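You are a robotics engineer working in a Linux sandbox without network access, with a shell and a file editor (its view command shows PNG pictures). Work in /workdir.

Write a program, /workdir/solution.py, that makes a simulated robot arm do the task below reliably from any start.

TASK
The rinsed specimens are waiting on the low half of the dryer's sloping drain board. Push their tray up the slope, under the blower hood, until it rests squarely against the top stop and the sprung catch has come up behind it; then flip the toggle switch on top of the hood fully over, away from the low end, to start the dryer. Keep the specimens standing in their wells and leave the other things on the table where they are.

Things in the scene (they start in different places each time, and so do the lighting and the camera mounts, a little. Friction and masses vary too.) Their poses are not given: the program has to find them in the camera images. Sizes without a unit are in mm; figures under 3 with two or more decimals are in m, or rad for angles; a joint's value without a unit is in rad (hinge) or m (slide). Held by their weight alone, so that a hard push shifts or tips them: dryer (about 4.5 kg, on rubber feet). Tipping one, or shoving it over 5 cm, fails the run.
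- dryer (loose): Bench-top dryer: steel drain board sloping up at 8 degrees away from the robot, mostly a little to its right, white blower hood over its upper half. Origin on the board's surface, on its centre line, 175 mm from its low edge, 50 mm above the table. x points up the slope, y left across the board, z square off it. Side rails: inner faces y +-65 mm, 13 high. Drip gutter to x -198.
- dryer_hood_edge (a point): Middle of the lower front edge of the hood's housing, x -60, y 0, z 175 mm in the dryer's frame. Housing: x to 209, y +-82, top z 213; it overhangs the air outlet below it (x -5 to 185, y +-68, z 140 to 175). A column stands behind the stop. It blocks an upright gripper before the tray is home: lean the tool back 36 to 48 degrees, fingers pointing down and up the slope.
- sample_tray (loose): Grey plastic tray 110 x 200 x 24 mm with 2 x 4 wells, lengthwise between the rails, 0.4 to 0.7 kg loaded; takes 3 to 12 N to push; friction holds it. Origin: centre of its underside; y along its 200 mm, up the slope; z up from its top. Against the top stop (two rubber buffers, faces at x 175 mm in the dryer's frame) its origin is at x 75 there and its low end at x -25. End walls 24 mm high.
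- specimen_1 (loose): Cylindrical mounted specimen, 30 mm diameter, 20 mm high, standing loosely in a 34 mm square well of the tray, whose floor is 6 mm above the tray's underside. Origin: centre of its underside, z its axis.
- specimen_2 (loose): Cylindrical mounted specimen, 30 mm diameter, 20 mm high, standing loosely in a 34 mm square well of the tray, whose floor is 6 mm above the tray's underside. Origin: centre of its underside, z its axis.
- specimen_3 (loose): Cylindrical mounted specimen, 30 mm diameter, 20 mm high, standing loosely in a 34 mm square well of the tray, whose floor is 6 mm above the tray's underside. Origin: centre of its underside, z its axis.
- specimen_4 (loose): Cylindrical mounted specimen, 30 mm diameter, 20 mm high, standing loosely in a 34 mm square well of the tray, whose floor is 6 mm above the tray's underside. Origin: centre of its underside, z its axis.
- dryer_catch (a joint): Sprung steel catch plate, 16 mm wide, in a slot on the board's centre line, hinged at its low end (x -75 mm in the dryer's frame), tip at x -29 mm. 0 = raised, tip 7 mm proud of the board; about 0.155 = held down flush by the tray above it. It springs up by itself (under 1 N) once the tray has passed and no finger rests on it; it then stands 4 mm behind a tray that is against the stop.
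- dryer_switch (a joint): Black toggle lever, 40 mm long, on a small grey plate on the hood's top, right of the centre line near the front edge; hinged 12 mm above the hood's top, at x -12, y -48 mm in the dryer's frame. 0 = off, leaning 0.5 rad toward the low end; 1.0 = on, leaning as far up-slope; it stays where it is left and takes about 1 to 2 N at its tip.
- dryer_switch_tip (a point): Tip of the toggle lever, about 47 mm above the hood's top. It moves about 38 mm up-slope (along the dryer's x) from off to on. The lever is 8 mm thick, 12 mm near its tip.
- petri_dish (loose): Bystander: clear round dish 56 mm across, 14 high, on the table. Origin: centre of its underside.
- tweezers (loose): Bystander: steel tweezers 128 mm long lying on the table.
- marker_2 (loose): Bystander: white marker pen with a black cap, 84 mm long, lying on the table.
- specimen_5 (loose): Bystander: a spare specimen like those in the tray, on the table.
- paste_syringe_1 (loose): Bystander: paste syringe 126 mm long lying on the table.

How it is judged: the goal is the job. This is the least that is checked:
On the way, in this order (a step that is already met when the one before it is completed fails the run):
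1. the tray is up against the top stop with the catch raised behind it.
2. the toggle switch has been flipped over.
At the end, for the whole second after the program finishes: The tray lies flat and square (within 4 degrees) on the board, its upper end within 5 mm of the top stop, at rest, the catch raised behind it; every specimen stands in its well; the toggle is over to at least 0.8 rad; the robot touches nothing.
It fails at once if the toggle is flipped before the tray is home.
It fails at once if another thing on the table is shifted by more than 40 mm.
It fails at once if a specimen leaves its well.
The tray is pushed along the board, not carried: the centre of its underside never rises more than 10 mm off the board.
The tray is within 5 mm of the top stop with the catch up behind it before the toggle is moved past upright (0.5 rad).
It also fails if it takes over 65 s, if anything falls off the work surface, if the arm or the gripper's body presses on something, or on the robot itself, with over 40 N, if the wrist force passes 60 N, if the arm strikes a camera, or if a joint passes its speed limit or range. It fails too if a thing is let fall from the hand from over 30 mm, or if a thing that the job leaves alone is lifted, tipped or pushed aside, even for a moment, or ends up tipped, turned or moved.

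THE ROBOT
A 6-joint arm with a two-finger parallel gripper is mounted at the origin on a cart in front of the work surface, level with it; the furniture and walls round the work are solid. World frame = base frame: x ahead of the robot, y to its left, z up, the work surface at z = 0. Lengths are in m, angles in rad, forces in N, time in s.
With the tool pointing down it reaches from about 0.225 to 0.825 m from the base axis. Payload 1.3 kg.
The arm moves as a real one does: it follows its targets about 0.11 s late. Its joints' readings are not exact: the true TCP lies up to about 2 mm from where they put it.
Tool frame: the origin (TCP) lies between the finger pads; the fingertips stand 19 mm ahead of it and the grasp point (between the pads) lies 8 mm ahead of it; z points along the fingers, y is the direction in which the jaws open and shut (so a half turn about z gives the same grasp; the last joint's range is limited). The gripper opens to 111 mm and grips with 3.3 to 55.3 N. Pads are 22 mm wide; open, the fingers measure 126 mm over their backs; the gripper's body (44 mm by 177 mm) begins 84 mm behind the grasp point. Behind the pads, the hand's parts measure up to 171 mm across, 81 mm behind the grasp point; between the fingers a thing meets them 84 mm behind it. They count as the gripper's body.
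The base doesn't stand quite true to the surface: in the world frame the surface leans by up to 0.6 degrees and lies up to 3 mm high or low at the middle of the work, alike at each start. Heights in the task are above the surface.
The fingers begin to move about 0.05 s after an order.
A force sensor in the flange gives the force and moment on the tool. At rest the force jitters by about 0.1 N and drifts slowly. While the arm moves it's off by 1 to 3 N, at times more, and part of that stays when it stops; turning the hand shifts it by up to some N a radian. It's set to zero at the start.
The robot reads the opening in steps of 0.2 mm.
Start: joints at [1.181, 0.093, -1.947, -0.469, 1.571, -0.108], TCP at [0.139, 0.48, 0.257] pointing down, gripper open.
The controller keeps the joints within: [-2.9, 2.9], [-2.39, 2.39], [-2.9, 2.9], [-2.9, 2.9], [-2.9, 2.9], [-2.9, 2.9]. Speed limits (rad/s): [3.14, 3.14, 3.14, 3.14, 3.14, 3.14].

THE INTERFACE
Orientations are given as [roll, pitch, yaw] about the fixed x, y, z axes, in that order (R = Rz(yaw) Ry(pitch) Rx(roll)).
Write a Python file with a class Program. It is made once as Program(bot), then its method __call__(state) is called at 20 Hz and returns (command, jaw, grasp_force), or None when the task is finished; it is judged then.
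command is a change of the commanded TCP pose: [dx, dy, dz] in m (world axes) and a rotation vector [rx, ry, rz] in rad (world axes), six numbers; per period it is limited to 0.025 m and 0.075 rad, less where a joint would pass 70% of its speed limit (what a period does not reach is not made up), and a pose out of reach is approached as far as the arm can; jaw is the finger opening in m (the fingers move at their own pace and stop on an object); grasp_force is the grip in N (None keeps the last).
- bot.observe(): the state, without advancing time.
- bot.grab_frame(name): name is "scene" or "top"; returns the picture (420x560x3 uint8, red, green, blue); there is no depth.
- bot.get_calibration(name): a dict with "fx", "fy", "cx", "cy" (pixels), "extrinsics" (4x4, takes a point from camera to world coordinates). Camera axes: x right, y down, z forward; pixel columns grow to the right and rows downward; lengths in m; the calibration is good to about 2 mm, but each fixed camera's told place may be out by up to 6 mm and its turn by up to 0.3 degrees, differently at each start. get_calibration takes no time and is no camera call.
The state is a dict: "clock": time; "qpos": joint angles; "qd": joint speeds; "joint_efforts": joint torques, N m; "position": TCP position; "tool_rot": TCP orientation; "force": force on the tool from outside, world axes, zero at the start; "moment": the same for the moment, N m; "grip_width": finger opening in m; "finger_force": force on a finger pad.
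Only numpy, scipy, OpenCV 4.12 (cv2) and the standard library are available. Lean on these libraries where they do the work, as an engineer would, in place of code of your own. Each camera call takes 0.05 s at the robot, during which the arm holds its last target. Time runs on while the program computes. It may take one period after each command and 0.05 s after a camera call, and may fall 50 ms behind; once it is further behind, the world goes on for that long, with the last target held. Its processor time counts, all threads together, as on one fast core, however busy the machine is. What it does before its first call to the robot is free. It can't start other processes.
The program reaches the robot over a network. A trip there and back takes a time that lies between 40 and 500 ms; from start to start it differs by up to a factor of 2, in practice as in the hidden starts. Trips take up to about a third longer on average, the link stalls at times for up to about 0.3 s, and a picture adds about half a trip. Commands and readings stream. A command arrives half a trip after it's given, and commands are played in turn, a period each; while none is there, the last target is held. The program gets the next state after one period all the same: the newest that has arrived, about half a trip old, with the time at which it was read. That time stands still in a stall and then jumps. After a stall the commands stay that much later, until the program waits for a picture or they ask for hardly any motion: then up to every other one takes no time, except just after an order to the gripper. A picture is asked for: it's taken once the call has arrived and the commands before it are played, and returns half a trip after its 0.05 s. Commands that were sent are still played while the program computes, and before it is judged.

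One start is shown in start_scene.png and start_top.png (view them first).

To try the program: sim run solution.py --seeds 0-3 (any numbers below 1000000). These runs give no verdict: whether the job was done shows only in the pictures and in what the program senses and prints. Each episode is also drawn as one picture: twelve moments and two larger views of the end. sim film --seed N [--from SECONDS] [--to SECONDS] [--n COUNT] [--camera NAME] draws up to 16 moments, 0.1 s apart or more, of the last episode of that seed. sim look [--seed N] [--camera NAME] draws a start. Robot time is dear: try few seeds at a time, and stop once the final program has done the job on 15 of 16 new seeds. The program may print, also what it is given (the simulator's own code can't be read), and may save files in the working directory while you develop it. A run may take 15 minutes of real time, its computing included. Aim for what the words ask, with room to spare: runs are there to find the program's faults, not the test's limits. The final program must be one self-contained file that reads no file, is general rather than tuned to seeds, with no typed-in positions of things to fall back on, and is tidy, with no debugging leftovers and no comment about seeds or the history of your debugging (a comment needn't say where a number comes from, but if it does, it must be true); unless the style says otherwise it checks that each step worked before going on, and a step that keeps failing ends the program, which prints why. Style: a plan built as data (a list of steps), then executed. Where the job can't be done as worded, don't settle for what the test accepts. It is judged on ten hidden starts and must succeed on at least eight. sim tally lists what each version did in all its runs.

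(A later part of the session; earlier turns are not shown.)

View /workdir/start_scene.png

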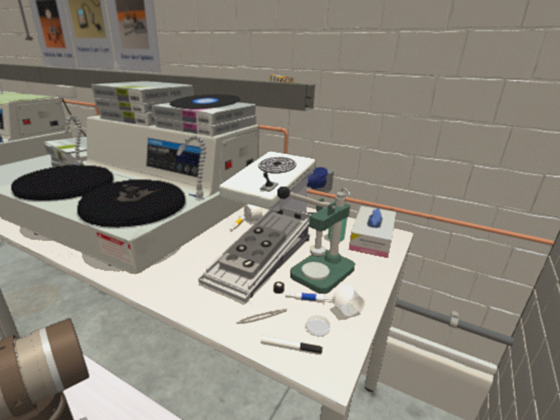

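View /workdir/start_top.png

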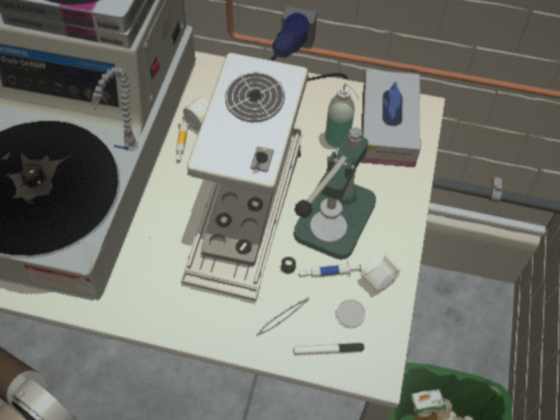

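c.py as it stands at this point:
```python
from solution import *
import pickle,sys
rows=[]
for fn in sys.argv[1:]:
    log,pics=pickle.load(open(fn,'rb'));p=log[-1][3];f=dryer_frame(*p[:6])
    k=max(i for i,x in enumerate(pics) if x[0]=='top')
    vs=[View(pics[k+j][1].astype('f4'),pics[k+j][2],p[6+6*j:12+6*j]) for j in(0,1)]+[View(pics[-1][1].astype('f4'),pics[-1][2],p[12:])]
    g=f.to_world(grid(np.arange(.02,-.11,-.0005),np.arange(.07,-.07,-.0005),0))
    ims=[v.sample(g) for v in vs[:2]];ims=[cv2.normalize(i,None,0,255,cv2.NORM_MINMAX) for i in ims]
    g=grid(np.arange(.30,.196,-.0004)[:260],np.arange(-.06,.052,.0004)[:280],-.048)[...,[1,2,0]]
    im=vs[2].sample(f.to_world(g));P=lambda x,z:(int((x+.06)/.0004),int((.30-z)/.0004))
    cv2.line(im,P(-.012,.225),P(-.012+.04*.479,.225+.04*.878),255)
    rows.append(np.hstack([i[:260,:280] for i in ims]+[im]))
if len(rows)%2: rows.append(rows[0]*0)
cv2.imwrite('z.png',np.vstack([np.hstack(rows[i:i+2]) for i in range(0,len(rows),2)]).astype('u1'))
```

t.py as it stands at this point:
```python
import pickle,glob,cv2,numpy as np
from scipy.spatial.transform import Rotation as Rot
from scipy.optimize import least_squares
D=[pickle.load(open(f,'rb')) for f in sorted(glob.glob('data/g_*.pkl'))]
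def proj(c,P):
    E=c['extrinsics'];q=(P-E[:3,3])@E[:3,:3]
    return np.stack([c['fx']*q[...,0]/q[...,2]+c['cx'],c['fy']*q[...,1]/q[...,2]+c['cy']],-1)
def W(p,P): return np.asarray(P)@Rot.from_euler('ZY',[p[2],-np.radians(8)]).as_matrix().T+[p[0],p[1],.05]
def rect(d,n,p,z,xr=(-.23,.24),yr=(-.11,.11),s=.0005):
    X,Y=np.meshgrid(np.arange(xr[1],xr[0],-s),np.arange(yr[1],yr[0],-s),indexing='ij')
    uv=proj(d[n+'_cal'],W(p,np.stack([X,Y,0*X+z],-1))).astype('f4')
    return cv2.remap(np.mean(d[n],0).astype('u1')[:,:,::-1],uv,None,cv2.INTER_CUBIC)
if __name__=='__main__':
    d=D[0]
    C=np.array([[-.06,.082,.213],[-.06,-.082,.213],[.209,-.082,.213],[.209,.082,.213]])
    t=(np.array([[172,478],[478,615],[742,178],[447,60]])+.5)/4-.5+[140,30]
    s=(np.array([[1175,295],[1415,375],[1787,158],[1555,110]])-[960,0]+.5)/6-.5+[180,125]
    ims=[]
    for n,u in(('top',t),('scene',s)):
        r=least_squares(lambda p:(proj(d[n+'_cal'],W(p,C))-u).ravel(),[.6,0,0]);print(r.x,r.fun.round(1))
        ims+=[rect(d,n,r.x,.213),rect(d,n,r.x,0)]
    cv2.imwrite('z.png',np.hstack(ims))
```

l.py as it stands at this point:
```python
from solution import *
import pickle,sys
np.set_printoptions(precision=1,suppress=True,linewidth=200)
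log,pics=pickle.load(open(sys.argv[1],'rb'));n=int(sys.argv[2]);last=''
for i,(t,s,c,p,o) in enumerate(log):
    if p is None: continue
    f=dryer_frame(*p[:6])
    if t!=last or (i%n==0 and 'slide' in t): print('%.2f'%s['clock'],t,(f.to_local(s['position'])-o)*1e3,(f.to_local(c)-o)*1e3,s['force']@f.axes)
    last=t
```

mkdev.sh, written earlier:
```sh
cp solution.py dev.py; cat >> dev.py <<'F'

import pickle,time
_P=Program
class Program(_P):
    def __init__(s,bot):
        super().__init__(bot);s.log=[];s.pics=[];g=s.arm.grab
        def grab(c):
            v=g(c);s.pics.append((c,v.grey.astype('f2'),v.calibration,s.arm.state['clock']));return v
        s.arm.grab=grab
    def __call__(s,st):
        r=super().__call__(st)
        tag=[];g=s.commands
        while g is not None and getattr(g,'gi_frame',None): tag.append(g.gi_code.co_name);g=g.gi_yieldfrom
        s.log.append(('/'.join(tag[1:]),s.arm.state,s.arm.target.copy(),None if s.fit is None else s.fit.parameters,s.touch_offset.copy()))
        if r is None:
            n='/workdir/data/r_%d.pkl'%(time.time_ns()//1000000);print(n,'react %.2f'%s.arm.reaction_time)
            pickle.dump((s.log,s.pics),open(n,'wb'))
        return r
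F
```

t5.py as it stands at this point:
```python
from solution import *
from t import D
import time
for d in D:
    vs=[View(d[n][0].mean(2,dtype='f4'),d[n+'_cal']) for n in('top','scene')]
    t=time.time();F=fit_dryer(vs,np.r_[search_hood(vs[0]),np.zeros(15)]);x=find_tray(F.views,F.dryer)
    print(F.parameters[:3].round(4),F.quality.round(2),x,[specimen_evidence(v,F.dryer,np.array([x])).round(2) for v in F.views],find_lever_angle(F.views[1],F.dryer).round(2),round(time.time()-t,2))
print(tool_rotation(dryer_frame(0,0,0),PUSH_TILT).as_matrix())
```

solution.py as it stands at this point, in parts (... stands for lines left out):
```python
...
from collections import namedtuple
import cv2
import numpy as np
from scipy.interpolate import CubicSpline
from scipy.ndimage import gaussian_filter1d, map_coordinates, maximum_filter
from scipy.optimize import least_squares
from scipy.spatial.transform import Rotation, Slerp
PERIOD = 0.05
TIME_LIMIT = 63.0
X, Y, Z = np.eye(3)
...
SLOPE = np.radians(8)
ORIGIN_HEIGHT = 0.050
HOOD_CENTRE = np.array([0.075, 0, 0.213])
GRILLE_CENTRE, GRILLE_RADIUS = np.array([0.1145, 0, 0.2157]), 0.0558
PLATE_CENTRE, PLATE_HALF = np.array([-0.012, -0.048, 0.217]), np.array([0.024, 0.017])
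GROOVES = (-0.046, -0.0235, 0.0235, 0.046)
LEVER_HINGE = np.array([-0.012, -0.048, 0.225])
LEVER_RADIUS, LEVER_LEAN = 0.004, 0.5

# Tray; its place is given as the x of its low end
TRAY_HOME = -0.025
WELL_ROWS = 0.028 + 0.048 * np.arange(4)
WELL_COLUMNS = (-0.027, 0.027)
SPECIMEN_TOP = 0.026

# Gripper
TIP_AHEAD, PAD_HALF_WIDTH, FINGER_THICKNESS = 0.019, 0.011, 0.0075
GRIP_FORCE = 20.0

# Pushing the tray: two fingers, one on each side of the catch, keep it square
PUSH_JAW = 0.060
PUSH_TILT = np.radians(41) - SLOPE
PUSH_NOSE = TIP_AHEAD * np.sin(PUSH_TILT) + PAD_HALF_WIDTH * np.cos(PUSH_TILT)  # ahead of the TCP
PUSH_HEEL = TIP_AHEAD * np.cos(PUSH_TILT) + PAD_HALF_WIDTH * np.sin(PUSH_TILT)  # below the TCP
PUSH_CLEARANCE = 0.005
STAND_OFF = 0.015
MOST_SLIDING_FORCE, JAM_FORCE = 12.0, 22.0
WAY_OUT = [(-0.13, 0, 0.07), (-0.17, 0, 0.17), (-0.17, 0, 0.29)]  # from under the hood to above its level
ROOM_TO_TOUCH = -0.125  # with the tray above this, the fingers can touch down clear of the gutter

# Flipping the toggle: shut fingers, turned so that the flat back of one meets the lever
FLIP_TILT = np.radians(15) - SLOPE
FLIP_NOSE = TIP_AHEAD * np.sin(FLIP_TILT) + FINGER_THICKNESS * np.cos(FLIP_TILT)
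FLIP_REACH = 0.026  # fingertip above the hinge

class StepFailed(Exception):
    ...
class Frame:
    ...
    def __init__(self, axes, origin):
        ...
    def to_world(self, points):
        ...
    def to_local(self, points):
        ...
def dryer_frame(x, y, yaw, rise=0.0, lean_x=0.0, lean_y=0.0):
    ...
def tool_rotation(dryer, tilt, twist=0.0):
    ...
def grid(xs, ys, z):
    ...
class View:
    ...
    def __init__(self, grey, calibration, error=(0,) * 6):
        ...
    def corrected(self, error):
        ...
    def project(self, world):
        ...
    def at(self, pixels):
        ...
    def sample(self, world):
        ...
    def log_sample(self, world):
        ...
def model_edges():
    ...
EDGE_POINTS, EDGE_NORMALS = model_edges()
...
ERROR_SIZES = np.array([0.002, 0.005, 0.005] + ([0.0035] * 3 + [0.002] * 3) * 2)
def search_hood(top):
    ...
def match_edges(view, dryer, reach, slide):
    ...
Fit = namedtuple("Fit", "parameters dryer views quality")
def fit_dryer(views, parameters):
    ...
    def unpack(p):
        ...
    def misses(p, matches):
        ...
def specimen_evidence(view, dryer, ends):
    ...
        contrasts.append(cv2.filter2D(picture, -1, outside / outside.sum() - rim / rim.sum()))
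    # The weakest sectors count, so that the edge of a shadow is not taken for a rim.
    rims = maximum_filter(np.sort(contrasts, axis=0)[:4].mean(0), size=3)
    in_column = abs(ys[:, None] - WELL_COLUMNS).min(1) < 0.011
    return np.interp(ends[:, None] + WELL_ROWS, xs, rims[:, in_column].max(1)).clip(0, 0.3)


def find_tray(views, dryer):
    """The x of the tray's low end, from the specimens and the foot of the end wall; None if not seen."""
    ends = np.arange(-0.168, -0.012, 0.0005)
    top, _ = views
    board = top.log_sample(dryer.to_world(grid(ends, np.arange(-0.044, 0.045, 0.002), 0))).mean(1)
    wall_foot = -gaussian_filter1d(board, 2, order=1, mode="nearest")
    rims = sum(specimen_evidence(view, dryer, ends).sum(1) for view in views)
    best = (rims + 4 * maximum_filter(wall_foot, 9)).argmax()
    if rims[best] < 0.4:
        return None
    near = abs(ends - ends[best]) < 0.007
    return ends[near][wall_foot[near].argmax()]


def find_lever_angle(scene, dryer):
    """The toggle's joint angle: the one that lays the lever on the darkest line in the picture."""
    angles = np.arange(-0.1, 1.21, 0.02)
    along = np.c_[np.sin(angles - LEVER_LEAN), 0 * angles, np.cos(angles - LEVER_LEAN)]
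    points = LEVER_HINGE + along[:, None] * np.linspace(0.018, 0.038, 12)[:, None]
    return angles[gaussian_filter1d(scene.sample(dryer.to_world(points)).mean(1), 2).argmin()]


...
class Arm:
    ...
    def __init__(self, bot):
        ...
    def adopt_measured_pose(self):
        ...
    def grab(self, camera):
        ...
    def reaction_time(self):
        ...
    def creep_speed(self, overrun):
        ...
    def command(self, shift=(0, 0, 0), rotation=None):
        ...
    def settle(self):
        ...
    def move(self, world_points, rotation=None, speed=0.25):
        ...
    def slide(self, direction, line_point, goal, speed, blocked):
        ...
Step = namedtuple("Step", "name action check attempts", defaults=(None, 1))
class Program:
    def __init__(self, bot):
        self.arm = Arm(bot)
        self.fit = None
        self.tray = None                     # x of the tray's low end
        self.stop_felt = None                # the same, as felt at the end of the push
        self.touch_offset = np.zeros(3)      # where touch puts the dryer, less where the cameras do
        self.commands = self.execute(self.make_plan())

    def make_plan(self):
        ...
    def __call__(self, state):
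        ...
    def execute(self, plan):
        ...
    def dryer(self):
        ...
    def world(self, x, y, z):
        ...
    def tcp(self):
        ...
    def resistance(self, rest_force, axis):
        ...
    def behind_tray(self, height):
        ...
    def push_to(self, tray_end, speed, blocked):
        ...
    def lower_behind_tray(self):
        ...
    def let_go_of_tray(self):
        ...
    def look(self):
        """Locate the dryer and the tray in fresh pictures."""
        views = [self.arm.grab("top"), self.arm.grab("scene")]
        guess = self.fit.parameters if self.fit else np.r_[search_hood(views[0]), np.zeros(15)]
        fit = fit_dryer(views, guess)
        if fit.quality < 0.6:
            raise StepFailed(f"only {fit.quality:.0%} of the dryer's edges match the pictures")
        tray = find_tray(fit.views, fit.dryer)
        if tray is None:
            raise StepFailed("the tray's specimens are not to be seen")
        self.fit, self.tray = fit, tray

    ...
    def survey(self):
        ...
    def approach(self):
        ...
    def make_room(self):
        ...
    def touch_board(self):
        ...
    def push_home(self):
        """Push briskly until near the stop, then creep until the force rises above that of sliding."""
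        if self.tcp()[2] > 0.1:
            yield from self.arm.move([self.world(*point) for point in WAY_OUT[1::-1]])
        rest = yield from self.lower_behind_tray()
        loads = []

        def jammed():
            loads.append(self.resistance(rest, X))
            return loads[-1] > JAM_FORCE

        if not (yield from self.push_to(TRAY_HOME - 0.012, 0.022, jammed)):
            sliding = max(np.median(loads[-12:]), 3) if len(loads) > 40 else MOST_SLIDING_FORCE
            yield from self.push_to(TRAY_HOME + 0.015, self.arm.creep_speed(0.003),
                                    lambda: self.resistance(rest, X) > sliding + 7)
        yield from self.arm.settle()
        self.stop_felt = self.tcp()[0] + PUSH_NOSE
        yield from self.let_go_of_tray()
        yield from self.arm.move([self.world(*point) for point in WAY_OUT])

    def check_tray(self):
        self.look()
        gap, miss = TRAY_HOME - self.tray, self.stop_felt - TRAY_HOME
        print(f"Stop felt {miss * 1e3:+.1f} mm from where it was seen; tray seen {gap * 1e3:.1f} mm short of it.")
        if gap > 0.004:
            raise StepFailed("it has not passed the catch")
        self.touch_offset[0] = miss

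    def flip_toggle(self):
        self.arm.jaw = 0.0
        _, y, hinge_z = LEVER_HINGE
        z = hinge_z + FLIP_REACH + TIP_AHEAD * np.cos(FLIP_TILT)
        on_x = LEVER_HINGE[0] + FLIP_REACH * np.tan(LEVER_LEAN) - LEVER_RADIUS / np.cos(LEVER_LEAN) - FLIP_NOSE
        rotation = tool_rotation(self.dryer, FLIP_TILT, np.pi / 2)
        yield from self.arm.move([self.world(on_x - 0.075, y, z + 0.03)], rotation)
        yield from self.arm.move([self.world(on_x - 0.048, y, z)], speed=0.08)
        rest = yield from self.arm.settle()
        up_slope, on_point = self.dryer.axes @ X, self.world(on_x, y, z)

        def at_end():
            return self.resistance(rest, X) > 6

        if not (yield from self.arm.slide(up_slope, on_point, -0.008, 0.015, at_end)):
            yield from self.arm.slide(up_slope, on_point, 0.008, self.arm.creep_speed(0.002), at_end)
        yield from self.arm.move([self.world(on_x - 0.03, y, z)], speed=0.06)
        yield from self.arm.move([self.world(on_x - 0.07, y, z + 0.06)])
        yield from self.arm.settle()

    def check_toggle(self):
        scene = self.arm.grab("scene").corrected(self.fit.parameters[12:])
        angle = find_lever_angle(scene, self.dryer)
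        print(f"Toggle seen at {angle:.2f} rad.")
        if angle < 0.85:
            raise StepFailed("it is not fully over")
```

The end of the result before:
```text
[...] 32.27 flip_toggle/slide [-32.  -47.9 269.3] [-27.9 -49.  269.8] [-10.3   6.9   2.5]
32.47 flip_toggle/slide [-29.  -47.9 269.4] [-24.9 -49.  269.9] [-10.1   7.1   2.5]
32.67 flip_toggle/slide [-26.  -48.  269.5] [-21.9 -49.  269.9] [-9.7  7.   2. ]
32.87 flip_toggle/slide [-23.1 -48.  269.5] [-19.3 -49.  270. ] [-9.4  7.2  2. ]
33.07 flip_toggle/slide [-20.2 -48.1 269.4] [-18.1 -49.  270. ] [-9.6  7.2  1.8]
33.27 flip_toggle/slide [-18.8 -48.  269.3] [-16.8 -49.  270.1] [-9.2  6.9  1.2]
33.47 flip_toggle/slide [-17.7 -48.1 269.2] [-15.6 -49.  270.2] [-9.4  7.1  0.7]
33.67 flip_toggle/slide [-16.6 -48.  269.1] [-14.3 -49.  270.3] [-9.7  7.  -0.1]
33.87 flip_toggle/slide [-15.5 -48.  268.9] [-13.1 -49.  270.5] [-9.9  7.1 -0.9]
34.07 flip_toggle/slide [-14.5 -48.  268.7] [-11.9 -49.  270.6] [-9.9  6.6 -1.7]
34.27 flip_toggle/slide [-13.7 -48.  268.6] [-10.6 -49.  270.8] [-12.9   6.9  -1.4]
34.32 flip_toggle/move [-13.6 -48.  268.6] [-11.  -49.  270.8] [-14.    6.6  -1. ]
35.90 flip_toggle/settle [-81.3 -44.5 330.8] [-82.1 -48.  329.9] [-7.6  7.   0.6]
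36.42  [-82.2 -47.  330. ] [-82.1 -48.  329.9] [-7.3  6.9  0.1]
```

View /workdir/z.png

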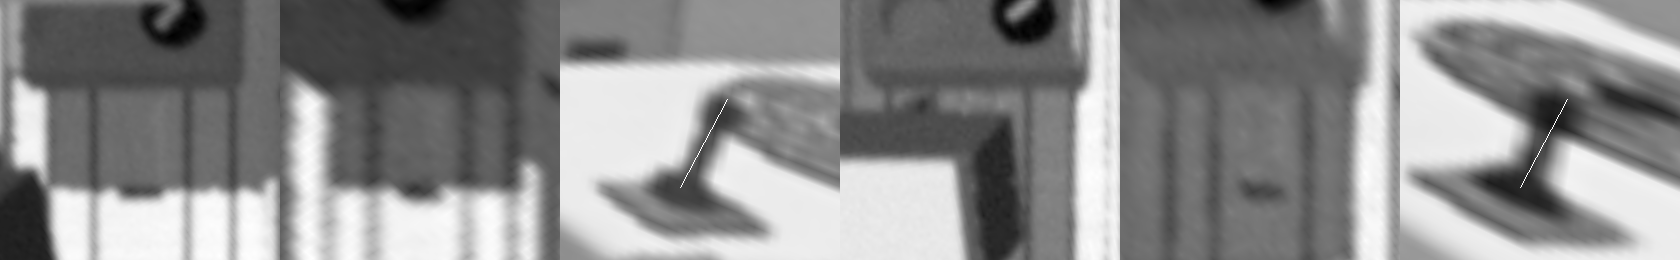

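```bash
cd /workdir; python3 - <<'E'
s=open('solution.py').read()
def R(a,b):
    global s
    assert a in s,a
    s=s.replace(a,b)
R("PUSH_CLEARANCE = 0.005","PUSH_CLEARANCE = 0.0065")
R("WAY_OUT = [(-0.13, 0, 0.07), (-0.17, 0, 0.17), (-0.17, 0, 0.29)]  # from under the hood to above its level\n",
"# From under the hood to above its level, and aside so that the top camera sees the tray\nWAY_OUT = [(-0.13, 0, 0.07), (-0.17, 0.01, 0.18), (-0.17, 0.07, 0.30)]\n")
a=s.index("def find_tray");b=s.index("def find_lever")
s=s[:a]+'''def find_tray(views, dryer):
    """The x of the tray's low end and its skew, from the specimens and the foot of the end wall."""
    ends, ys = np.arange(-0.168, -0.012, 0.0005), np.arange(-0.042, 0.043, 0.002)
    top, _ = views
    rims = sum(specimen_evidence(view, dryer, ends).sum(1) for view in views)
    skews = np.radians(np.arange(-7, 7.1, 0.5))
    lines = grid(ends, ys, 0) - skews[:, None, None, None] * ys[:, None] * X
    wall_foot = -gaussian_filter1d(top.log_sample(dryer.to_world(lines)).mean(2), 2, order=1, mode="nearest")
    best = (rims + 4 * maximum_filter(wall_foot.max(0), 9)).argmax()
    if rims[best] < 0.4:
        raise StepFailed("the tray's specimens are not to be seen")
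    i, j = np.unravel_index((wall_foot * (abs(ends - ends[best]) < 0.007)).argmax(), wall_foot.shape)
    return ends[j], skews[i]


'''+s[b:]
R('''        tray = find_tray(fit.views, fit.dryer)
        if tray is None:
            raise StepFailed("the tray's specimens are not to be seen")
        self.fit, self.tray = fit, tray
''','''        self.tray, self.tray_skew = find_tray(fit.views, fit.dryer)
        self.fit = fit
''')
R('''        self.tray = None                     # x of the tray's low end
        self.stop_felt = None                # the same, as felt at the end of the push
''','''        self.tray = self.tray_skew = None    # x of the tray's low end, and its turn off square
        self.push_end = None                 # world TCP at the end of the push
        self.lever_end_felt = False
''')
R('''self.stop_felt = self.tcp()[0] + PUSH_NOSE''','''self.push_end = self.arm.state["position"]''')
a=s.index("    def check_tray");b=s.index("    def flip_toggle")
s=s[:a]+'''    def check_tray(self):
        """The catch is too faint to see, but it is free to rise once the tray is within 4 mm of the stop."""
        self.look()
        gap, skew = TRAY_HOME - self.tray, np.degrees(self.tray_skew)
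        print(f"Tray seen {gap * 1e3:.1f} mm short of the stop and {skew:.1f} degrees off square.")
        if gap > 0.003 or abs(skew) > 3.5:
            raise StepFailed("it does not rest squarely against the stop")
        self.touch_offset[0] = self.dryer.to_local(self.push_end)[0] + PUSH_NOSE - TRAY_HOME
        print(f"Stop felt {self.touch_offset[0] * 1e3:+.1f} mm from where it was seen.")

'''+s[b:]
a=s.index("\n        def at_end");b=s.index("        yield from self.arm.move([self.world(on_x - 0.03, y")
s=s[:a]+'''        self.lever_end_felt = False
        if not (yield from self.arm.slide(up_slope, on_point, -0.009, 0.015, lambda: self.resistance(rest, X) > 10)):
            self.lever_end_felt = yield from self.arm.slide(up_slope, on_point, 0.008, self.arm.creep_speed(0.002),
                                                            lambda: self.resistance(rest, X) > 6)
'''+s[b:]
R('''    def flip_toggle(self):
''','''    def flip_toggle(self):
        """Sweep the lever up the slope, and creep the last of the way until its end stop is felt."""
''')
R('''        if angle < 0.85:
''','''        if not self.lever_end_felt:
            raise StepFailed("its end stop was not felt")
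        if angle < 0.8:
''')
open('solution.py','w').write(s)
E
sed -i 's/x=find_tray(F.views,F.dryer)/x,sk=find_tray(F.views,F.dryer);print(np.degrees(sk).round(1),end=" ")/' t5.py; python3 t5.py | head -12; sh mkdev.sh; mkdir -p old; mv data/r_* old; sim run dev.py --seeds 2-7;python3 c.py data/r_*
```

View /workdir/z.png

```text
1.0 [ 0.6702  0.0456 -0.2705] 0.97 -0.10949999999999996 [array([[0.3 , 0.3 , 0.14, 0.16]]), array([[0.21, 0.22, 0.2 , 0.22]])] 0.12 0.38
-2.0 [0.6685 0.0849 0.0062] 0.95 -0.154 [array([[0.3 , 0.16, 0.3 , 0.18]]), array([[0.09, 0.12, 0.3 , 0.14]])] 0.04 0.34
-1.0 [ 0.65    0.0534 -0.2453] 0.98 -0.11899999999999997 [array([[0.3 , 0.3 , 0.3 , 0.05]]), array([[0.3, 0.3, 0.3, 0.3]])] 0.08 0.39
-1.0 [ 0.6409  0.0469 -0.0953] 0.98 -0.1455 [array([[0.3, 0.3, 0.3, 0. ]]), array([[0.3, 0.3, 0.3, 0.3]])] 0.12 0.38
-1.0 [ 0.6815  0.0648 -0.2497] 0.92 -0.11949999999999997 [array([[0.3 , 0.3 , 0.3 , 0.08]]), array([[0.3 , 0.23, 0.21, 0.2 ]])] 0.08 0.37
-1.5 [ 0.6782  0.0839 -0.1881] 0.91 -0.1465 [array([[0.3 , 0.3 , 0.3 , 0.07]]), array([[0.3, 0.3, 0.3, 0.3]])] 0.06 0.36
-0.5 [ 0.6649  0.0562 -0.1555] 0.92 -0.10049999999999995 [array([[0.3 , 0.3 , 0.06, 0.08]]), array([[0.3 , 0.24, 0.27, 0.22]])] 0.08 0.36
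1.5 [ 0.6664  0.091  -0.2053] 0.96 -0.13499999999999998 [array([[0.3 , 0.3 , 0.3 , 0.03]]), array([[0.3 , 0.18, 0.18, 0.13]])] 0.1 0.37
1.5 [ 0.6817  0.0508 -0.0389] 0.96 -0.11299999999999996 [array([[0.3, 0.3, 0.3, 0. ]]), array([[0.3 , 0.3 , 0.3 , 0.25]])] 0.04 0.36
-0.5 [ 0.6551  0.0942 -0.0327] 0.97 -0.10549999999999995 [array([[0.3 , 0.3 , 0.23, 0.  ]]), array([[0.21, 0.16, 0.18, 0.14]])] 0.08 0.36
1.0 [ 0.6867  0.046  -0.23  ] 0.92 -0.12499999999999997 [array([[0.3 , 0.3 , 0.3 , 0.12]]), array([[0.3 , 0.15, 0.19, 0.13]])] 0.1 0.36
-1.5 [ 0.6373  0.0632 -0.2617] 0.84 -0.1425 [array([[0.3 , 0.3 , 0.3 , 0.06]]), array([[0.3, 0.3, 0.3, 0.3]])] 0.04 0.36
seed 2: ran (33.39 s, 0.46 s of it while the program computed)
  peaks (forces smoothed over 0.04 s; joint_speed as a share of its limit): {'wrist_N': 16.97, 'joint_speed': 0.47}
  printed:
    Dryer at [0.65  0.053 0.051], tray's low end at x -119 mm.
    Board felt +1.6 mm from where it was seen.
    Tray seen -0.5 mm short of the stop and -0.5 degrees off square.
    Stop felt -0.3 mm from where it was seen.
    Toggle seen at 1.06 rad.
    Done: the tray is home and the dryer is on.
    /workdir/data/r_1799222320713.pkl react 0.35
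seed 3: ran (39.02 s, 0.51 s of it while the program computed)
  peaks (forces smoothed over 0.04 s; joint_speed as a share of its limit): {'wrist_N': 17.5, 'joint_speed': 0.49}
  printed:
    Dryer at [0.641 0.047 0.05 ], tray's low end at x -146 mm.
    Board felt +2.2 mm from where it was seen.
    Tray seen -0.0 mm short of the stop and 0.0 degrees off square.
    Stop felt -0.3 mm from where it was seen.
    Toggle seen at 0.96 rad.
    Done: the tray is home and the dryer is on.
    /workdir/data/r_1799222315961.pkl react 0.37
seed 4: ran (32.29 s, 0.51 s of it while the program computed)
  peaks (forces smoothed over 0.04 s; joint_speed as a share of its limit): {'wrist_N': 17.48, 'joint_speed': 0.41}
  printed:
    Dryer at [0.681 0.065 0.049], tray's low end at x -119 mm.
    Board felt +2.1 mm from where it was seen.
    Tray seen -0.5 mm short of the stop and 0.0 degrees off square.
    Stop felt +1.7 mm from where it was seen.
    Toggle seen at 1.02 rad.
    Done: the tray is home and the dryer is on.
    /workdir/data/r_1799222308833.pkl react 0.31
seed 5: ran (38.05 s, 0.5 s of it while the program computed)
  peaks (forces smoothed over 0.04 s; joint_speed as a share of its limit): {'wrist_N': 17.73, 'joint_speed': 0.41}
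  printed:
    Dryer at [0.678 0.084 0.049], tray's low end at x -146 mm.
    Board felt +2.9 mm from where it was seen.
    Tray seen -1.0 mm short of the stop and 0.0 degrees off square.
    Stop felt -1.7 mm from where it was seen.
    Toggle seen at 1.00 rad.
    Done: the tray is home and the dryer is on.
    /workdir/data/r_1799222319418.pkl react 0.33
seed 6: ran (31.9 s, 0.52 s of it while the program computed)
  peaks (forces smoothed over 0.04 s; joint_speed as a share of its limit): {'wrist_N': 16.43, 'joint_speed': 0.44}
  printed:
    Dryer at [0.665 0.056 0.051], tray's low end at x -100 mm.
    Board felt +1.5 mm from where it was seen.
    Tray seen -1.0 mm short of the stop and 0.0 degrees off square.
    Stop felt -1.4 mm from where it was seen.
    Toggle seen at 0.98 rad.
    Done: the tray is home and the dryer is on.
    /workdir/data/r_1799222359149.pkl react 0.34
seed 7: ran (37.19 s, 0.47 s of it while the program computed)
  peaks (forces smoothed over 0.04 s; joint_speed as a share of its limit): {'wrist_N': 17.88, 'joint_speed': 0.43}
  printed:
    Dryer at [0.666 0.091 0.05 ], tray's low end at x -135 mm.
    Board felt +1.6 mm from where it was seen.
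    Tray seen -1.5 mm short of the stop and 0.0 degrees off square.
    Stop felt +1.2 mm from where it was seen.
    Toggle seen at 1.02 rad.
    Done: the tray is home and the dryer is on.
    /workdir/data/r_1799222375198.pkl react 0.31
seed 2 drawn, picture: /workdir/pics/film_21_2.png
seed 3 drawn, picture: /workdir/pics/film_21_3.png
seed 4 drawn, picture: /workdir/pics/film_21_4.png
seed 5 drawn, picture: /workdir/pics/film_21_5.png
seed 6 drawn, picture: /workdir/pics/film_21_6.png
seed 7 drawn, picture: /workdir/pics/film_21_7.png
6 run
```

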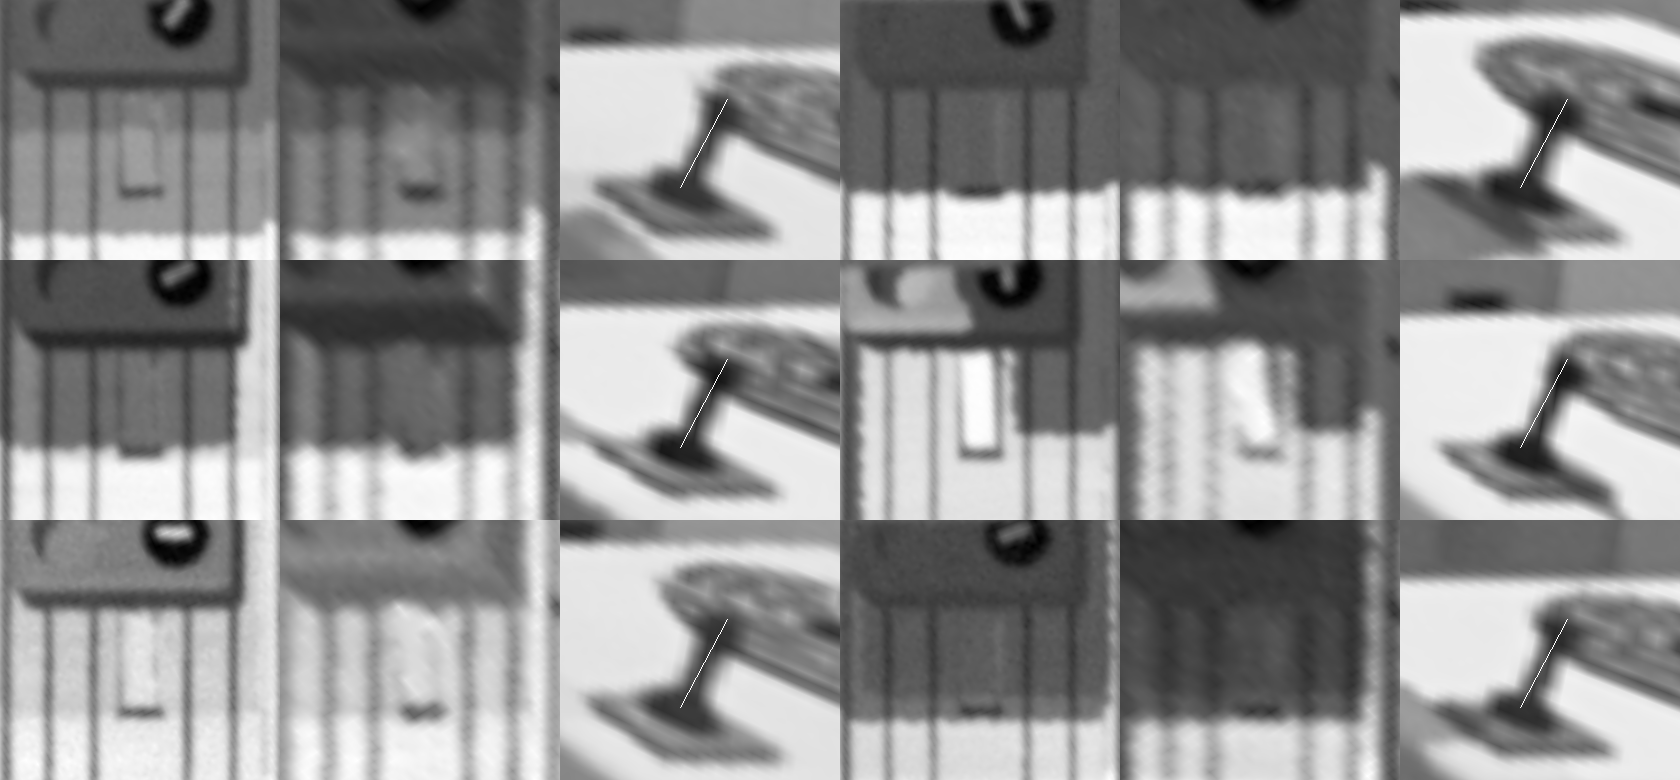

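```bash
cd /workdir; cat > t8.py <<'E'
from solution import *
import solution as S,pickle,glob
from t import D
C=[]
for d in D:
    vs=[View(d[n][0].mean(2,dtype='f4'),d[n+'_cal']) for n in('top','scene')];C.append(fit_dryer(vs,np.r_[search_hood(vs[0]),np.zeros(15)]))
for fn in sorted(glob.glob('old/r_*')+glob.glob('data/r_*')):
    log,pics=pickle.load(open(fn,'rb'));k=max(i for i,x in enumerate(pics) if x[0]=='top')
    C.append(fit_dryer([View(pics[k+j][1].astype('f4'),pics[k+j][2]) for j in(0,1)],log[-1][3]))
ends, ys = np.arange(-0.168, -0.012, 0.0005), np.arange(-0.042, 0.043, 0.002)
for F in C:
    top=F.views[0];ev=[specimen_evidence(v,F.dryer,ends) for v in F.views];below=specimen_evidence(top,F.dryer,ends-.048)[:,0]
    wf=maximum_filter(-gaussian_filter1d(top.log_sample(F.dryer.to_world(grid(ends,ys,0))).mean(1),2,order=1),9)
    r=sum(e.sum(1) for e in ev);o=[]
    for sc in(r+4*wf,r+4*wf+2*(ev[0][:,0]-below)):
        b=sc.argmax();o+=[ends[b]*1e3,sc[b]-sc[abs(ends-ends[b])>.015].max()]
    print(np.round(o,2),r[b].round(2),F.quality.round(2),np.round(find_tray(F.views,F.dryer),4))
E
python3 t8.py; sim film --seed 7 --from 2 --to 32 --n 16 --camera top
```

```text
[-109.5     0.58 -109.5     1.11] 1.76 0.97 [-0.1095  0.0175]
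[-151.      0.63 -151.      1.23] 2.25 0.95 [-0.154  -0.0349]
[-121.5     0.65 -121.5     1.25] 2.15 0.98 [-0.119  -0.0175]
[-147.5    0.9 -147.5    1.5] 2.1 0.98 [-0.1455 -0.0175]
[-118.5     0.52 -118.5     1.12] 1.92 0.92 [-0.1195 -0.0175]
[-148.5    0.8 -148.5    1.4] 2.17 0.91 [-0.1465 -0.0262]
[-102.5     0.41 -102.5     1.01] 1.78 0.92 [-0.1005 -0.0087]
[-136.5     0.54 -136.5     1.14] 1.72 0.96 [-0.135   0.0262]
[-115.5     0.39 -115.5     0.99] 2.09 0.96 [-0.113   0.0262]
[-107.5     0.47 -107.5     1.07] 1.55 0.97 [-0.1055 -0.0087]
[-124.5     0.43 -124.5     1.03] 1.8 0.92 [-0.125   0.0175]
[-140.5     0.42 -142.5     1.  ] 2.16 0.84 [-0.1425 -0.0262]
[-24.     0.37 -26.     0.96] 1.56 0.92 [-0.0245  0.    ]
[-27.    0.1 -27.    0.7] 1.56 0.97 [-0.025  0.   ]
[-26.     0.46 -26.     1.06] 2.03 0.91 [-0.024  0.   ]
[-26.5    0.45 -26.5    1.05] 1.73 0.96 [-0.0245 -0.0087]
[-27.     0.26 -27.     0.84] 1.47 0.92 [-0.024  0.   ]
[-26.5    0.05 -26.5    0.65] 1.27 0.97 [-0.0235  0.    ]
[-28.     0.08 -28.     0.68] 1.33 0.96 [-0.0245  0.    ]
[-25.     0.31 -26.     0.79] 1.72 0.94 [-0.024  -0.0087]
picture: /workdir/pics/part_0_7.png
```

View /workdir/pics/part_0_7.png

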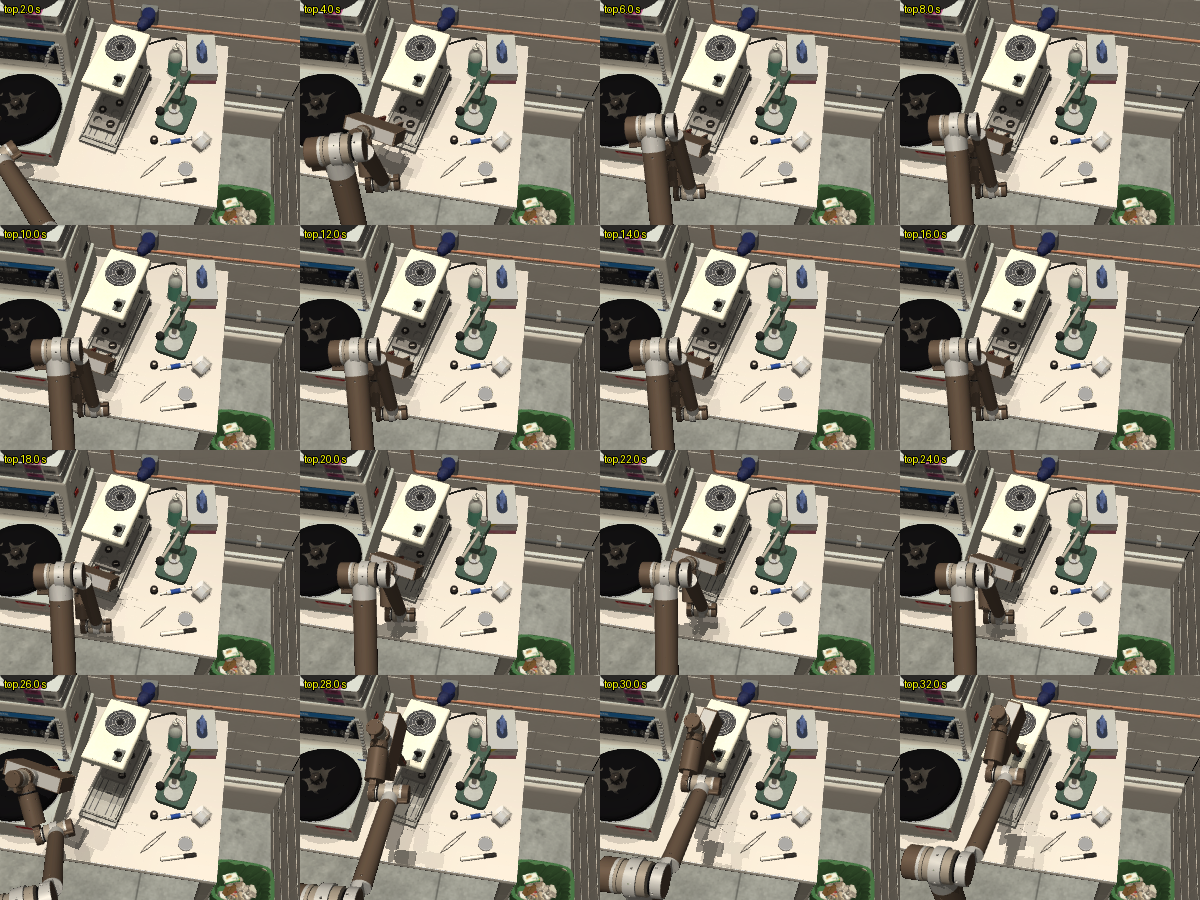

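```bash
cd /workdir; python3 - <<'E'
s=open('solution.py').read()
def R(a,b):
    global s
    assert a in s,a
    s=s.replace(a,b)
R("WELL_ROWS = 0.028 + 0.048 * np.arange(4)","WELL_PITCH = 0.048\nWELL_ROWS = 0.028 + WELL_PITCH * np.arange(4)")
R('''    skews = np.radians''','''    # A specimen in the first row and none below it tells the true place from those a row off.
    first_row, below_it = (specimen_evidence(top, dryer, ends - shift)[:, 0] for shift in (0, WELL_PITCH))
    skews = np.radians''')
R("(rims + 4 * maximum","(rims + 2 * (first_row - below_it) + 4 * maximum")
R('''        if not (yield from self.push_to(TRAY_HOME - 0.012''','''        self.stop_felt = False
        if not (yield from self.push_to(TRAY_HOME - 0.012''')
R('''            yield from self.push_to(TRAY_HOME + 0.015, self.arm.creep_speed(0.003),
                                    lambda''','''            self.stop_felt = yield from self.push_to(TRAY_HOME + 0.015, self.arm.creep_speed(0.003),
                                                     lambda''')
R("        self.lever_end_felt = False\n        self.touch","        self.stop_felt = self.lever_end_felt = False\n        self.touch")
a=s.index("    def check_tray");b=s.index("    def flip_toggle")
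s=s[:a]+'''    def check_tray(self):
        """The catch is too faint to see, but it is free to rise once the tray is within 4 mm of the stop.

        A shadow can shift the gap that is seen and a camera's error the gap that is felt, so one of
        them must be closed and the other nearly so.
        """
        self.look()
        seen, skew = TRAY_HOME - self.tray, np.degrees(self.tray_skew)
        felt = TRAY_HOME - PUSH_NOSE - self.dryer.to_local(self.push_end)[0]
        print(f"Tray to stop: {seen * 1e3:.1f} mm seen, {felt * 1e3:.1f} mm felt; {skew:.1f} degrees off square.")
        if not self.stop_felt:
            raise StepFailed("the stop was not felt")
        if min(seen, felt) > 0.002 or max(seen, felt) > 0.009 or abs(skew) > 3.5:
            raise StepFailed("it does not rest squarely against the stop")
        self.touch_offset[0] = -felt

'''+s[b:]
open('solution.py','w').write(s)
E
python3 t8.py | awk '{print $(NF-2),$(NF-1),$NF}' | tr '\n' ';'; sim run solution.py --seeds 100-107
```

```text
0.97 [-0.1095 0.0175];0.95 [-0.154 -0.0349];0.98 [-0.119 -0.0175];0.98 [-0.1455 -0.0175];0.92 [-0.1195 -0.0175];0.91 [-0.1465 -0.0262];0.92 [-0.1005 -0.0087];0.96 [-0.135 0.0262];0.96 [-0.113 0.0262];0.97 [-0.1055 -0.0087];0.92 [-0.125 0.0175];0.84 [-0.1425 -0.0262];[-0.0245 0. ];[-0.025 0. ];[-0.024 0. ];0.96 [-0.0245 -0.0087];[-0.024 0. ];[-0.0235 0. ];[-0.0245 0. ];0.94 [-0.024 -0.0087];seed 100: ran (31.01 s, 0.54 s of it while the program computed)
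  peaks (forces smoothed over 0.04 s; joint_speed as a share of its limit): {'wrist_N': 19.72, 'joint_speed': 0.41}
  printed:
    Dryer at [0.68  0.066 0.05 ], tray's low end at x -101 mm.
    Board felt +2.0 mm from where it was seen.
    Tray to stop: -0.5 mm seen, 3.4 mm felt; 0.5 degrees off square.
    Toggle seen at 0.98 rad.
    Done: the tray is home and the dryer is on.
seed 101: ran (36.1 s, 0.55 s of it while the program computed)
  peaks (forces smoothed over 0.04 s; joint_speed as a share of its limit): {'wrist_N': 16.7, 'joint_speed': 0.4}
  printed:
    Dryer at [0.685 0.059 0.049], tray's low end at x -134 mm.
    Board felt +2.9 mm from where it was seen.
    Tray to stop: -1.5 mm seen, 1.1 mm felt; 0.0 degrees off square.
    Toggle seen at 0.96 rad.
    Done: the tray is home and the dryer is on.
seed 102: ran (31.15 s, 0.49 s of it while the program computed)
  peaks (forces smoothed over 0.04 s; joint_speed as a share of its limit): {'wrist_N': 15.73, 'joint_speed': 0.47}
  printed:
    Dryer at [0.647 0.071 0.05 ], tray's low end at x -115 mm.
    Board felt +1.3 mm from where it was seen.
    Tray to stop: -0.5 mm seen, 2.3 mm felt; 0.5 degrees off square.
    Toggle seen at 1.02 rad.
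    Done: the tray is home and the dryer is on.
seed 103: ran (31.42 s, 0.52 s of it while the program computed)
  peaks (forces smoothed over 0.04 s; joint_speed as a share of its limit): {'wrist_N': 15.86, 'joint_speed': 0.46}
  printed:
    Dryer at [0.652 0.048 0.049], tray's low end at x -106 mm.
    Board felt +2.9 mm from where it was seen.
    Tray to stop: -1.0 mm seen, -0.3 mm felt; 0.0 degrees off square.
    Toggle seen at 0.96 rad.
    Done: the tray is home and the dryer is on.
seed 104: ran (37.63 s, 0.57 s of it while the program computed)
  peaks (forces smoothed over 0.04 s; joint_speed as a share of its limit): {'wrist_N': 22.72, 'joint_speed': 0.42}
  printed:
    Dryer at [0.678 0.079 0.048], tray's low end at x -136 mm.
    Board felt +3.4 mm from where it was seen.
    Tray to stop: -0.5 mm seen, -1.2 mm felt; 0.0 degrees off square.
    Toggle seen at 0.96 rad.
    Done: the tray is home and the dryer is on.
seed 105: ran (37.52 s, 0.53 s of it while the program computed)
  peaks (forces smoothed over 0.04 s; joint_speed as a share of its limit): {'wrist_N': 19.69, 'joint_speed': 0.42}
  printed:
    Dryer at [0.67  0.098 0.051], tray's low end at x -131 mm.
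    Board felt +1.1 mm from where it was seen.
    Tray to stop: -1.0 mm seen, 1.7 mm felt; 0.5 degrees off square.
    Toggle seen at 1.00 rad.
    Done: the tray is home and the dryer is on.
seed 106: ran (30.72 s, 0.71 s of it while the program computed)
  peaks (forces smoothed over 0.04 s; joint_speed as a share of its limit): {'wrist_N': 29.38, 'joint_speed': 0.4}
  printed:
    Dryer at [0.687 0.032 0.05 ], tray's low end at x -101 mm.
    Board felt +2.3 mm from where it was seen.
    Tray to stop: 4.5 mm seen, 3.8 mm felt; 0.0 degrees off square.
    Could not push the tray home: it does not rest squarely against the stop.
    Tray to stop: 4.5 mm seen, 3.8 mm felt; -1.0 degrees off square.
    Could not push the tray home: it does not rest squarely against the stop.
    Stopped: the job is not done.
seed 107: ran (32.12 s, 0.53 s of it while the program computed)
  peaks (forces smoothed over 0.04 s; joint_speed as a share of its limit): {'wrist_N': 16.59, 'joint_speed': 0.42}
  printed:
    Dryer at [0.672 0.061 0.049], tray's low end at x -124 mm.
    Board felt +4.1 mm from where it was seen.
    Tray to stop: -1.5 mm seen, 3.0 mm felt; 0.0 degrees off square.
    Toggle seen at 0.98 rad.
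    Done: the tray is home and the dryer is on.
seed 100 drawn, picture: /workdir/pics/film_29_100.png
seed 101 drawn, picture: /workdir/pics/film_29_101.png
seed 102 drawn, picture: /workdir/pics/film_29_102.png
seed 103 drawn, picture: /workdir/pics/film_29_103.png
seed 104 drawn, picture: /workdir/pics/film_29_104.png
seed 105 drawn, picture: /workdir/pics/film_29_105.png
seed 106 drawn, picture: /workdir/pics/film_29_106.png
seed 107 drawn, picture: /workdir/pics/film_29_107.png
8 run
```

```bash
cd /workdir; mv data/r_* old; sh mkdev.sh; sim run dev.py --seeds 106; python3 c.py data/r_*; python3 l.py data/r_* 4 | grep -v "^[0-9]\.[0-9]" | grep -A200 push_home | cut -c1-130
python3 - <<'E'
from solution import *
import pickle,glob
log,pics=pickle.load(open(glob.glob('data/r_*')[0],'rb'));p=log[-1][3];f=dryer_frame(*p[:6]);print(log[5][3].round(4),p.round(4))
k=max(i for i,x in enumerate(pics) if x[0]=='top')
vs=[View(pics[k+j][1].astype('f4'),pics[k+j][2],p[6+6*j:12+6*j]) for j in(0,1)]
g=f.to_world(grid(np.arange(.2,-.22,-.0005),np.arange(.1,-.1,-.0005),0));ims=[v.sample(g) for v in vs]
for i in ims: i[450,::6]=255;i[50,::6]=255
cv2.imwrite('z2.png',np.hstack(ims+[cv2.resize(v.grey[20:300,140:380],None,fx=3,fy=3)[:ims[0].shape[0]] for v in vs[:1]]).astype('u1'))
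E
```

View /workdir/z2.png

```text
seed 106: ran (30.72 s, 0.71 s of it while the program computed)
  peaks (forces smoothed over 0.04 s; joint_speed as a share of its limit): {'wrist_N': 29.38, 'joint_speed': 0.4}
  printed:
    Dryer at [0.687 0.032 0.05 ], tray's low end at x -101 mm.
    Board felt +2.3 mm from where it was seen.
    Tray to stop: 4.5 mm seen, 3.8 mm felt; 0.0 degrees off square.
    Could not push the tray home: it does not rest squarely against the stop.
    Tray to stop: 4.5 mm seen, 3.8 mm felt; -1.0 degrees off square.
    Could not push the tray home: it does not rest squarely against the stop.
    Stopped: the job is not done.
    /workdir/data/r_1799222649699.pkl react 0.31
seed 106 drawn, picture: /workdir/pics/film_30_106.png
1 run
10.62 push_home/lower_behind_tray/settle [-135.6    0.2   28.6] [-135.6   -0.    28.4] [ 2.7 -2.   1.7]
10.93 push_home/push_to/slide [-135.6    0.9   28.4] [-134.5   -0.    28.4] [ 2.8 -2.1  1.9]
11.03 push_home/push_to/slide [-135.6    0.9   28.4] [-132.3   -0.1   28.4] [ 2.6 -2.2  1.7]
11.22 push_home/push_to/slide [-133.5    1.3   28.6] [-127.9   -0.3   28.4] [ 2.6 -2.1  1.9]
11.43 push_home/push_to/slide [-130.3    2.2   26.5] [-123.5   -0.6   28.6] [ 2.3 -1.8  1.8]
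11.62 push_home/push_to/slide [-126.3    1.5   25.5] [-119.1   -0.9   29.1] [ 2.4 -1.6  1.4]
11.82 push_home/push_to/slide [-122.2    0.6   26.4] [-114.7   -1.1   29.4] [ 0.5 -2.1  1. ]
12.03 push_home/push_to/slide [-116.9    0.2   27.9] [-110.3   -1.1   29.6] [ 0.5 -1.7  0.2]
12.16 push_home/push_to/slide [-113.5    0.1   28.8] [-105.9   -1.1   29.6] [ 0.9 -2.1  0.1]
12.43 push_home/push_to/slide [-108.9    0.    29.5] [-101.5   -1.1   29.4] [ 0.5 -1.9  0.2]
12.62 push_home/push_to/slide [-104.8    0.3   29.5] [-97.1  -1.2  29.2] [ 0.4 -2.2  0. ]
12.82 push_home/push_to/slide [-100.4    0.4   29.4] [-92.7  -1.2  29.1] [ 0.3 -1.6  0.5]
13.03 push_home/push_to/slide [-96.    0.6  29.4] [-88.3  -1.3  28.9] [ 1.  -2.3  0.6]
13.22 push_home/push_to/slide [-91.6   0.9  29.3] [-83.9  -1.4  28.8] [ 0.7 -2.1  1.4]
13.43 push_home/push_to/slide [-87.1   0.5  29.2] [-79.5  -1.5  28.6] [-0.3 -1.2  2.1]
13.62 push_home/push_to/slide [-82.5  -0.2  29.2] [-75.1  -1.5  28.5] [-0.5 -1.6  2.1]
13.82 push_home/push_to/slide [-78.1  -0.6  29.1] [-70.7  -1.5  28.4] [-0.1 -1.2  2.7]
14.03 push_home/push_to/slide [-73.6  -0.8  29. ] [-66.3  -1.3  28.3] [-0.6 -1.8  3.8]
14.22 push_home/push_to/slide [-69.2  -0.8  28.9] [-61.9  -1.2  28.2] [-0.9 -2.5  3.9]
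14.43 push_home/push_to/slide [-64.8  -0.6  28.8] [-57.5  -1.1  28.2] [-0.7 -1.9  4.9]
14.62 push_home/push_to/slide [-60.4  -0.4  28.8] [-53.8  -1.   28.1] [-0.6 -2.3  4.6]
14.82 push_home/push_to/slide [-56.1  -0.3  28.7] [-52.4  -1.   28.1] [-0.2 -2.4  4.5]
15.03 push_home/push_to/slide [-53.3  -0.2  28.7] [-51.   -0.9  28. ] [-0.6 -1.8  4.2]
15.22 push_home/push_to/slide [-51.8  -0.1  28.8] [-49.6  -0.9  28. ] [-0.5 -1.8  4.1]
15.43 push_home/push_to/slide [-50.4  -0.1  28.8] [-48.2  -0.9  27.9] [-0.5 -1.9  3.7]
15.62 push_home/push_to/slide [-49.   -0.   28.8] [-46.8  -0.9  27.8] [-0.2 -2.2  3.4]
15.82 push_home/push_to/slide [-47.6   0.   28.8] [-45.4  -0.9  27.8] [-0.6 -1.9  2.9]
16.02 push_home/push_to/slide [-47.   -0.   28.7] [-44.   -0.9  27.7] [-4.5 -2.3  5. ]
16.48 push_home/settle [-46.5   0.   28.5] [-43.3  -0.9  27.7] [-14.7  -3.4  11.8]
16.77 push_home/let_go_of_tray/move [-46.5   0.   28.5] [-43.6  -0.9  27.7] [-14.5  -3.4  12.4]
17.52 push_home/move [-56.9  -2.   27.6] [-62.4  -0.   30.8] [ 2.7 -2.4  1.6]
21.16 push_home/lower_behind_tray/move [-135.    -1.9   89.2] [-129.5    0.    69.8] [ 3.3 -2.   1.2]
23.06 push_home/lower_behind_tray/settle [-64.2   1.1  28.3] [-64.1  -0.   28.4] [ 2.4 -2.3  1.6]
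23.36 push_home/push_to/slide [-64.    0.6  28.4] [-63.   -0.   28.4] [ 2.5 -1.9  1.9]
23.46 push_home/push_to/slide [-64.    0.5  28.4] [-60.8  -0.1  28.4] [ 2.6 -2.1  1.7]
23.66 push_home/push_to/slide [-61.4   0.6  29.4] [-56.4  -0.2  28.4] [ 2.8 -2.3  2. ]
23.86 push_home/push_to/slide [-57.4   0.6  28.7] [-55.   -0.3  28.3] [ 2.6 -2.3  1.9]
24.06 push_home/push_to/slide [-55.2   0.6  28.6] [-53.6  -0.4  28.2] [ 2.  -2.1  1.8]
24.26 push_home/push_to/slide [-53.8   0.5  28.6] [-52.2  -0.4  28.2] [ 2.3 -2.   1.8]
24.46 push_home/push_to/slide [-52.7   0.5  27.9] [-50.8  -0.5  28.3] [ 2.2 -2.2  1.8]
24.66 push_home/push_to/slide [-51.3   0.3  28. ] [-49.4  -0.6  28.4] [ 2.1 -2.   1.8]
24.86 push_home/push_to/slide [-49.9   0.3  27.9] [-48.   -0.6  28.4] [ 2.  -1.8  1.8]
25.06 push_home/push_to/slide [-49.1   0.3  27.8] [-46.6  -0.7  28.5] [-1.1 -1.9  3.3]
25.26 push_home/push_to/slide [-48.9   0.5  27.7] [-45.2  -0.7  28.6] [-4.6 -3.1  5.6]
25.46 push_home/push_to/slide [-48.7   0.6  27.6] [-43.8  -0.8  28.8] [-9.2 -4.3  8.6]
25.66 push_home/push_to/slide [-48.5   0.7  27.5] [-42.4  -0.9  28.9] [-13.7  -5.5  11.9]
26.02 push_home/settle [-48.2   0.8  27.4] [-41.7  -1.   29. ] [-21.5  -7.1  17.4]
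26.32 push_home/let_go_of_tray/move [-48.2   0.7  27.4] [-41.9  -1.   29. ] [-21.8  -7.2  17.5]
27.12 push_home/move [-59.2  -0.3  26.8] [-64.1  -0.   30.8] [ 2.4 -1.9  1.9]
29.23  [-172.    72.4  299.9] [-170.1   70.   300. ] [ 2.6 -1.7  1.5]
[ 6.871e-01  3.220e-02 -1.360e-01 -1.000e-04 -1.100e-03  2.400e-03
 -1.200e-03  2.200e-03  3.700e-03  1.500e-03 -1.700e-03  3.000e-04
  1.200e-03 -2.200e-03 -2.900e-03 -7.000e-04  1.300e-03 -3.000e-04] [ 6.896e-01  3.330e-02 -1.373e-01 -2.000e-04 -1.100e-03 -5.000e-03
 -1.900e-03  1.200e-03  2.270e-02  1.300e-03  6.600e-03 -1.000e-04
  1.900e-03 -1.200e-03 -5.100e-03 -8.000e-04 -1.500e-03  0.000e+00]
Traceback (most recent call last):
  File "<stdin>", line 8, in <module>
ValueError: all the input array dimensions except for the concatenation axis must match exactly, but along dimension 0, the array at index 0 has size 841 and the array at index 2 has size 840
```

```text
The path /workdir/z2.png does not exist. Please provide a valid path.
```

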